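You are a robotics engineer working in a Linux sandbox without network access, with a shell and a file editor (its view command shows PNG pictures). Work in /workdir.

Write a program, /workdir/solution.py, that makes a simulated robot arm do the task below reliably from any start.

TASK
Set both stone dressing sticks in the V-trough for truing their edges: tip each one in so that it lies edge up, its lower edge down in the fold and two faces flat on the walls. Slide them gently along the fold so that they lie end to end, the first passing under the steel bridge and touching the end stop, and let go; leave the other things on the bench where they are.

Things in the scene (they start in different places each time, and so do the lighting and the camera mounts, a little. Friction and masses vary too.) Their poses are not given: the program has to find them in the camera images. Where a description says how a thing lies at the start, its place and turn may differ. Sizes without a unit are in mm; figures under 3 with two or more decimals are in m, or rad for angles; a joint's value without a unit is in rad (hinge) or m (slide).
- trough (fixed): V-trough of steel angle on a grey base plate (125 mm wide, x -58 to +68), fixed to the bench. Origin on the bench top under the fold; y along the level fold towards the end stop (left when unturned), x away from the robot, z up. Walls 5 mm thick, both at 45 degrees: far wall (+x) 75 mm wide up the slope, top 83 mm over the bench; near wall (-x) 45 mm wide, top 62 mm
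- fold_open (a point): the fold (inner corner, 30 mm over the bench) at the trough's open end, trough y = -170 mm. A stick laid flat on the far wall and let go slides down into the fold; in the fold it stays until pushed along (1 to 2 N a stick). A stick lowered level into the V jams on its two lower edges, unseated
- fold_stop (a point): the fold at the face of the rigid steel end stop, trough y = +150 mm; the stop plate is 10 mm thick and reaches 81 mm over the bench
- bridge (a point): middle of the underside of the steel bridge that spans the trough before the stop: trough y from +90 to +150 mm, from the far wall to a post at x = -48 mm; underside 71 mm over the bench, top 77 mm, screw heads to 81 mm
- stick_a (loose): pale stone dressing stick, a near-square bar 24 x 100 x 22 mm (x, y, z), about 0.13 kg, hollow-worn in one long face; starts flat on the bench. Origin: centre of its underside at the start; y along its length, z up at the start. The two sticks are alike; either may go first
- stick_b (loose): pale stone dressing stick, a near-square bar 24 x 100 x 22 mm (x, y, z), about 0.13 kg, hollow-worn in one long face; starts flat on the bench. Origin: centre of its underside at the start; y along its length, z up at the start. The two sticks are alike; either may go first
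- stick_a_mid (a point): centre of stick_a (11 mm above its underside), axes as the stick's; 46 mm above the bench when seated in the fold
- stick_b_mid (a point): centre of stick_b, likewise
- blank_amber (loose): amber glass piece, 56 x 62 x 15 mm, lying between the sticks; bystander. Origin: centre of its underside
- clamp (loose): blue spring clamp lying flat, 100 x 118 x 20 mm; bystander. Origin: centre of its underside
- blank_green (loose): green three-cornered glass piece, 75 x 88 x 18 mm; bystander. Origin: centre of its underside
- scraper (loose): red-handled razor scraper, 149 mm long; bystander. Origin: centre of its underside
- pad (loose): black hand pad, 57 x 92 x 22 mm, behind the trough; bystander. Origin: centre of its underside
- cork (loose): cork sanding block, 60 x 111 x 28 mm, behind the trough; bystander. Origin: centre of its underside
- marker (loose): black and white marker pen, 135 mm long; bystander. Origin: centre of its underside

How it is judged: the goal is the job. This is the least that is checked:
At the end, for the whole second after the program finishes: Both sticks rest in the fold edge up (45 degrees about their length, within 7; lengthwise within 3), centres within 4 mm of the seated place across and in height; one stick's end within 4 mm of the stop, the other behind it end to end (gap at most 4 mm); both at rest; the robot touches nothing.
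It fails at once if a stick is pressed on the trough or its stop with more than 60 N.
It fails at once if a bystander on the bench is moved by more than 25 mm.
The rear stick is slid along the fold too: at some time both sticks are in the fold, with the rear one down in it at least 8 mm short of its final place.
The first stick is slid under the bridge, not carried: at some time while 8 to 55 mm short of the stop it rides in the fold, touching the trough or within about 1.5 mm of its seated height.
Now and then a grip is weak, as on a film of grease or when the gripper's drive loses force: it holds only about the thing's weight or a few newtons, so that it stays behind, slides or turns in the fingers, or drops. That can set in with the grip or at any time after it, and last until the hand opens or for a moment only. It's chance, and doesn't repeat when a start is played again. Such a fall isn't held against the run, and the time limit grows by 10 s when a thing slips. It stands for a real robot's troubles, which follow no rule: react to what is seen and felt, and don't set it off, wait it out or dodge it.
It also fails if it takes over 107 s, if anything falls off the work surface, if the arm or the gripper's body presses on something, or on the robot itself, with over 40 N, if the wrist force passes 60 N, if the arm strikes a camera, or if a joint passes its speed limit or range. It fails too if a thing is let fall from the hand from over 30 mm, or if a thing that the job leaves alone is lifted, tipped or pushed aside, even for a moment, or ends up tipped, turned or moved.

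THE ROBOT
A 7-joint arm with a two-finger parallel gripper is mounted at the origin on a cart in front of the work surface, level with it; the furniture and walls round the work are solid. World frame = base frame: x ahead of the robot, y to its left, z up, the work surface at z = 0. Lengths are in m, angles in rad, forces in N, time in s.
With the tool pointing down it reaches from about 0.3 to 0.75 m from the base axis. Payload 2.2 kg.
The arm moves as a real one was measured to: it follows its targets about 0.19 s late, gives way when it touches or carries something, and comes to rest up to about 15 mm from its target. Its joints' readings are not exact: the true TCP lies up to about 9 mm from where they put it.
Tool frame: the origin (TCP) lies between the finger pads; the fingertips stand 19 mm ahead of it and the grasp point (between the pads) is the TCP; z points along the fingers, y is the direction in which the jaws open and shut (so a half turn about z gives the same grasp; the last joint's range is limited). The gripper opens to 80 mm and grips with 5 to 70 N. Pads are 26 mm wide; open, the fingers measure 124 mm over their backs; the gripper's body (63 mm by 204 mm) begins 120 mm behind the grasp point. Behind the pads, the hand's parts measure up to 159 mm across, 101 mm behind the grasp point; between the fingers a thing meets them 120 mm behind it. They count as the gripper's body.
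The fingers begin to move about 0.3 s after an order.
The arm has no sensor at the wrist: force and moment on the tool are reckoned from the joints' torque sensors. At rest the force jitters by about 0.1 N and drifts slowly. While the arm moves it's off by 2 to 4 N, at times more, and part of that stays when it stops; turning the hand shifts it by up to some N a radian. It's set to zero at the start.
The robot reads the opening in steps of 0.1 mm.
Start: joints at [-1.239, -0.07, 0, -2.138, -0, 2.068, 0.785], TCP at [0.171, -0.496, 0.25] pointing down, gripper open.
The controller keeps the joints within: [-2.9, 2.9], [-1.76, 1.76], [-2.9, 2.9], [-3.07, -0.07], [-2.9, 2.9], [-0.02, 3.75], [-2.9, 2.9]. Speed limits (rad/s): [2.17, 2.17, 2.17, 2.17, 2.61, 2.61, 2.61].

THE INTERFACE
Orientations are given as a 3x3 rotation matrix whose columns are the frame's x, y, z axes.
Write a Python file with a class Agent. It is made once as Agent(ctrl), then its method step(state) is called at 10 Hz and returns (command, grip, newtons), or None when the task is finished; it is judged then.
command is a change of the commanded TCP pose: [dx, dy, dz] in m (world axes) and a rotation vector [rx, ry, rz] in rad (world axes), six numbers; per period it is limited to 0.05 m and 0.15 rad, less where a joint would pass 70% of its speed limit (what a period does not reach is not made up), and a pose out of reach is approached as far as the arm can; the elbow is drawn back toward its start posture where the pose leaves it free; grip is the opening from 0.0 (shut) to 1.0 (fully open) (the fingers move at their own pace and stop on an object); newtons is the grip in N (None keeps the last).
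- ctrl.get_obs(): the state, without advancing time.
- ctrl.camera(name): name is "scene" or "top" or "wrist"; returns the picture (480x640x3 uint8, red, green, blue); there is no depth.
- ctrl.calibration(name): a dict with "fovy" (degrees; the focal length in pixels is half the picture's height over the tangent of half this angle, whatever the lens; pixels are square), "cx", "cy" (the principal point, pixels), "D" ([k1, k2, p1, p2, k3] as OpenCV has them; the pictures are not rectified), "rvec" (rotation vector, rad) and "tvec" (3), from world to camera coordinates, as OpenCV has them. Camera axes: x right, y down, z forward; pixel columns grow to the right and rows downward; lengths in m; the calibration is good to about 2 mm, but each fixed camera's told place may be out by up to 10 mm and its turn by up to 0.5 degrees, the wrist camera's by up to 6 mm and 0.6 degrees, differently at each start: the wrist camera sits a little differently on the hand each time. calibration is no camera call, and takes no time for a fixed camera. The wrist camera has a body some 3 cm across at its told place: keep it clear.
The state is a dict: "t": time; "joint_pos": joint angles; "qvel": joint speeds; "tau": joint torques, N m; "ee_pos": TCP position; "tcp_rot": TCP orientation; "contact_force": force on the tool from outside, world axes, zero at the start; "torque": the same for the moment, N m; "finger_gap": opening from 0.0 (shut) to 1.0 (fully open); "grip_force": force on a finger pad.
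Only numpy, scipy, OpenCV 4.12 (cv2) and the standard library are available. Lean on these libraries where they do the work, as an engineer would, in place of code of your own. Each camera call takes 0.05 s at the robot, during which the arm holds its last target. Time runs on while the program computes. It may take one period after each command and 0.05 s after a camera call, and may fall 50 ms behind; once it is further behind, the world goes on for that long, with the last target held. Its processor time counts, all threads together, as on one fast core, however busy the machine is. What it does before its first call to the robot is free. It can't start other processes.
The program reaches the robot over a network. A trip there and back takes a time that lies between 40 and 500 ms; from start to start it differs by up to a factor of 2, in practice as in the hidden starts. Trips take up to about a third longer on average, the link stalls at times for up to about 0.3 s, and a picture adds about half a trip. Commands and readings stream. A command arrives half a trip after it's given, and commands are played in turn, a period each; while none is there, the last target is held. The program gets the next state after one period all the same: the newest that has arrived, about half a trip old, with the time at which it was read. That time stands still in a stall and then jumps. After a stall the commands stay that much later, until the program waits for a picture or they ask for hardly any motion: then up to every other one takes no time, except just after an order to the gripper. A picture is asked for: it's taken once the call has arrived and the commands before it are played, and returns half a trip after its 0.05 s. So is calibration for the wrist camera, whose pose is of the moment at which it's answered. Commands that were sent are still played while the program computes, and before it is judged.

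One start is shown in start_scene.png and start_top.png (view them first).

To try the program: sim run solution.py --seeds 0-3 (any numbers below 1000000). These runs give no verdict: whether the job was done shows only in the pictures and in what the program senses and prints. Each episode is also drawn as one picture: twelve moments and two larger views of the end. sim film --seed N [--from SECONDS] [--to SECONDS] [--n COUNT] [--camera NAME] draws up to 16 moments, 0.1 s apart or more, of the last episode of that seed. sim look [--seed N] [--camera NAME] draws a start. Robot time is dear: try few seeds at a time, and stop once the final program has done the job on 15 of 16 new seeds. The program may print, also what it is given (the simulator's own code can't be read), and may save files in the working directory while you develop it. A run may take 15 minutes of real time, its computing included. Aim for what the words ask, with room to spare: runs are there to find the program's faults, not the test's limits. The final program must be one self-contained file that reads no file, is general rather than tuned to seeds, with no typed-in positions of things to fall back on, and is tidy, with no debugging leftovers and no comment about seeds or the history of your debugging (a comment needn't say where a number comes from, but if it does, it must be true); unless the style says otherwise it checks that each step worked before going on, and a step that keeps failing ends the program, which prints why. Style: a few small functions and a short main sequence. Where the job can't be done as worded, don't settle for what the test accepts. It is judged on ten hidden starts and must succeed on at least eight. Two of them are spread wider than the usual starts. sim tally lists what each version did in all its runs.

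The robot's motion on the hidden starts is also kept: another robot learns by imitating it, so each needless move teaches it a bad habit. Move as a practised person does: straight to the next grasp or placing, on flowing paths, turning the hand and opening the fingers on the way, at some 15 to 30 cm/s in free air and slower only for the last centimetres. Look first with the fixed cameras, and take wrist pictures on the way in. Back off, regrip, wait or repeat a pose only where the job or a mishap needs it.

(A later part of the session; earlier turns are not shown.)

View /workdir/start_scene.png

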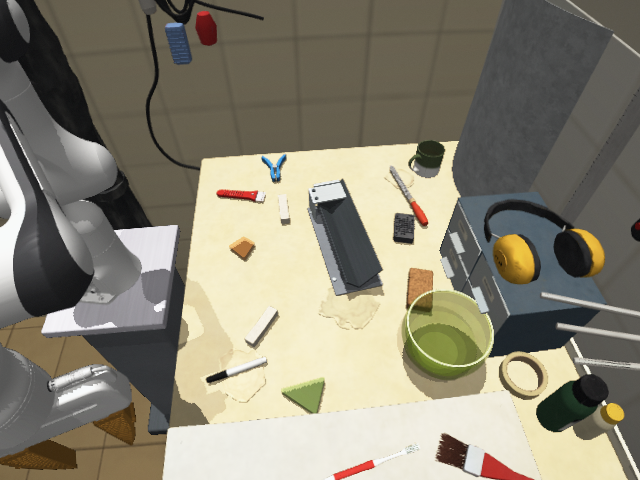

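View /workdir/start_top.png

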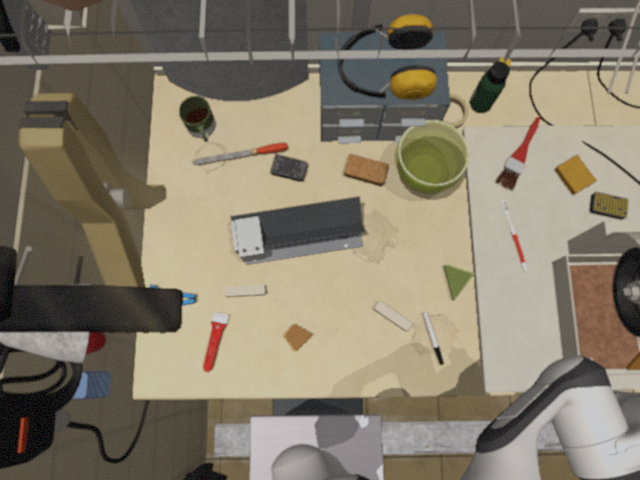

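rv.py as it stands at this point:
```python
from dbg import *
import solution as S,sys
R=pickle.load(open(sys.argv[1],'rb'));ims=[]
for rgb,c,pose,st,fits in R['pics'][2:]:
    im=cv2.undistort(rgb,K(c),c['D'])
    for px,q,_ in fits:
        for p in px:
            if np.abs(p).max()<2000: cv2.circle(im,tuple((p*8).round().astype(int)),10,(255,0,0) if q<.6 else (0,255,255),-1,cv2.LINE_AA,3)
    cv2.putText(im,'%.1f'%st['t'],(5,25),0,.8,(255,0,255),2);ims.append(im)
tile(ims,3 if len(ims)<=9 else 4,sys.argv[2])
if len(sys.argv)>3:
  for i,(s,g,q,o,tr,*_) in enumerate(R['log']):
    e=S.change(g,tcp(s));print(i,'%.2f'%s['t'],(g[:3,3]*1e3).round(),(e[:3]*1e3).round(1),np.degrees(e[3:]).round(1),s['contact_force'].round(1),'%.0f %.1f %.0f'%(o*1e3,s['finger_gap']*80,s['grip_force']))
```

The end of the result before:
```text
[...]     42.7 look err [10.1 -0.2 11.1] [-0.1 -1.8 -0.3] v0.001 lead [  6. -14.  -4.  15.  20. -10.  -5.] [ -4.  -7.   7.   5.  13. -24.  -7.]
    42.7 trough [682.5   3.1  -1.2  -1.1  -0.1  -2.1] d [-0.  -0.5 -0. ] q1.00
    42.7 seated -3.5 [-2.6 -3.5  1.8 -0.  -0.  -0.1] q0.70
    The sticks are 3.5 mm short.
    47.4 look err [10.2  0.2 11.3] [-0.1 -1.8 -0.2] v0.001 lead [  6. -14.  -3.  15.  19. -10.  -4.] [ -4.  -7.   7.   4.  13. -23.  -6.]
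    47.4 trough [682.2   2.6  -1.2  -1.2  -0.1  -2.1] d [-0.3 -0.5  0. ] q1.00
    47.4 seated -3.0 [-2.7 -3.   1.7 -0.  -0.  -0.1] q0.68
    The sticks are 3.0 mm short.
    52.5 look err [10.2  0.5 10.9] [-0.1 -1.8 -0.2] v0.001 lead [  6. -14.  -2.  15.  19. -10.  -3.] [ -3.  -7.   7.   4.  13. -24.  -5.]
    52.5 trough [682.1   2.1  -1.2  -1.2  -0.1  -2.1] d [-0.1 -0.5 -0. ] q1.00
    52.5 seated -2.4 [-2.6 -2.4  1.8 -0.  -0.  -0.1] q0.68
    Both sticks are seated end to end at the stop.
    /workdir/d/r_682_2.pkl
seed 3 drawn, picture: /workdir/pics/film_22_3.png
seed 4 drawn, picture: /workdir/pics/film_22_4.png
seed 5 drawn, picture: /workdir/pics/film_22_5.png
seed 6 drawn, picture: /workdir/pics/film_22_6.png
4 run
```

```bash
cd /workdir; python3 rv.py d/r_663_7.pkl a.png 1 > l4.txt; python3 rv.py d/r_682_2.pkl b.png;python3 rv.py d/r_638_-41.pkl c.png 1 >l5.txt;  awk '$2>30.5 && $2<35.5' l4.txt | sed -n '1~2p'; awk '$2>6.9 && $2<10.5' l5.txt | sed -n '1~2p'
```

View /workdir/a.png

View /workdir/c.png

View /workdir/b.png

```text
239 30.88 [ 636. -165.  111.] [1.1 4.8 7.5] [-0.1 -0.   0.1] [ 8.8  6.6 -1.4] 0 34.9 0
241 31.08 [ 634. -174.   90.] [ 2.9 13.6 29. ] [-0.2 -0.1  0.4] [ 8.5  6.4 -1.6] 0 34.9 0
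243 31.32 [ 634. -177.   75.] [ 3.5 16.4 44.2] [-0.2 -0.1  0.5] [ 8.7  6.1 -1.7] 0 34.9 0
245 31.51 [ 634. -178.   65.] [ 3.4 16.7 53.6] [-0.2 -0.1  0.5] [ 8.   5.1 -0.8] 0 34.9 0
247 31.64 [ 634. -178.   61.] [ 4.1 14.2 54.2] [-0.2 -0.3  0.4] [8.6 3.9 1.1] 0 29.6 0
249 31.89 [ 634. -177.   61.] [-2.5  3.2 24.3] [0.1 0.7 0. ] [10.2  3.1  0.8] 0 5.3 0
251 32.12 [ 635. -168.   61.] [-10.2  -9.   -2. ] [ 0.3  1.5 -0. ] [ 7.2  2.5 -1.5] 0 0.4 0
253 32.31 [ 637. -156.   61.] [-13.5 -19.9 -11.2] [0.4 1.8 0. ] [ 8.7  5.  -1.5] 0 0.4 0
255 32.49 [ 639. -144.   61.] [-15.5 -31.9 -13. ] [0.3 1.8 0.2] [ 8.9  4.8 -1.5] 0 0.4 0
257 32.65 [ 641. -132.   60.] [-16.6 -42.8 -12.6] [0.3 1.7 0.3] [ 8.2  4.7 -0.5] 0 0.4 0
259 32.87 [ 642. -121.   60.] [-14.6 -45.5 -12.2] [0.3 1.4 0.7] [ 5.8  1.7 -0.4] 0 0.4 1
261 33.07 [ 644. -109.   60.] [-16.  -56.6 -11.6] [-0.4  1.5  0.7] [ 4.9 -4.6 -2.3] 0 0.4 4
263 33.31 [646. -97.  60.] [-17.5 -67.7 -11. ] [-1.2  1.7  0.7] [ 3.8 -8.9 -3.7] 0 0.4 6
265 33.50 [647. -88.  59.] [-18.6 -76.5 -10.4] [-1.9  1.8  0.7] [  3.6 -12.2  -6.3] 0 0.4 8
267 33.70 [648. -86.  59.] [-18.7 -78.5 -10.2] [-2.6  1.9  0.6] [  3.  -17.7  -4.7] 0 0.4 10
269 33.84 [651. -68.  62.] [-21.3 -95.7 -13. ] [-3.2  2.   0.6] [  2.7 -19.5  -3.8] 0 0.4 11
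271 34.11 [651. -64.  83.] [-21.6 -98.9 -33.5] [-4.2  2.2  0.6] [  1.8 -23.9  -3.9] 0 0.4 13
273 34.28 [651. -62. 104.] [ -21.7 -100.7  -54.5] [-4.7  2.2  0.6] [  1.  -25.   -3.4] 0 0.4 14
275 34.52 [652. -61. 117.] [ -21.8 -101.9  -66.9] [-4.9  2.3  0.5] [  0.2 -26.9  -4.1] 0 0.4 15
277 34.72 [652. -60. 119.] [ -21.2 -101.4  -68.2] [-5.6  2.3  0.5] [ -0.8 -31.2  -7.1] 0 0.4 16
279 34.92 [652. -60. 119.] [ -2.8 -68.2 -50.5] [-3.9  0.   0.2] [ 7.3 -1.8 -1. ] 0 0.4 0
50 6.95 [505. -94.  23.] [-0.  -1.1  0.4] [ 0.2 -0.1  0.1] [ 1.9 -7.6  0.2] 0 46.0 0
52 7.16 [505. -94.  23.] [ 0.3 -1.8  0.6] [ 0.2 -0.1  0. ] [ 0.8 -8.5 -0.6] 0 30.4 0
54 7.32 [505. -94.  29.] [ 0.6 -1.8 -5.4] [ 0.2 -0.1  0. ] [-0.2 -8.6  0.1] 0 22.8 30
56 7.47 [507. -93.  63.] [ -1.2  -3.4 -39.5] [ 0.1  0.8 -0.3] [-0.2 -8.3 -0.3] 0 22.8 30
58 7.75 [519. -83. 112.] [-12.6 -12.8 -88.9] [-0.1  6.1 -1.9] [-0.1 -8.5 -1.6] 0 22.8 30
60 7.93 [542. -64. 142.] [ -33.1  -32.  -115. ] [-0.  16.2 -4.4] [ 0.  -7.4 -2.1] 0 22.8 30
62 8.10 [557. -52. 148.] [ -47.4  -41.2 -106.7] [ 0.8 22.8 -5.2] [-0.1 -6.6 -3.6] 0 22.8 30
64 8.35 [568. -43. 150.] [-38.6 -37.7 -53.3] [ 1.9 22.  -4.1] [ 1.9 -8.7 -1.6] 0 22.8 30
66 8.55 [579. -35. 151.] [-28.2 -27.1 -12.4] [ 2.8 16.8 -2.2] [ 0.3 -7.6 -0.4] 0 22.8 30
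68 8.73 [592. -26. 150.] [-35.3 -21.1  -6. ] [ 3.5 15.5 -1.3] [-0.9 -7.7 -1.2] 0 22.8 30
70 8.95 [608. -17. 145.] [-50.  -21.8  -9.3] [ 4.3 16.3 -0.9] [-2.8 -8.  -2.8] 0 22.8 30
72 9.16 [621. -12. 134.] [-53.6 -19.2   2.1] [ 4.3 14.5 -0.7] [-2.3 -8.3 -1.1] 0 22.8 30
74 9.28 [627. -11. 126.] [-52.1 -11.4  10.5] [ 3.9 12.2 -0.4] [-3.2 -8.4 -1.4] 0 22.8 30
76 9.57 [627. -11. 125.] [-30.5  -3.6  15.5] [ 2.1  4.8 -0.3] [-4.  -7.8 -2.9] 0 22.8 30
78 9.77 [627. -11. 125.] [-15.6  -4.7   9.6] [ 1.1  1.7 -0.5] [-3.2 -8.1 -1.2] 0 22.8 30
```

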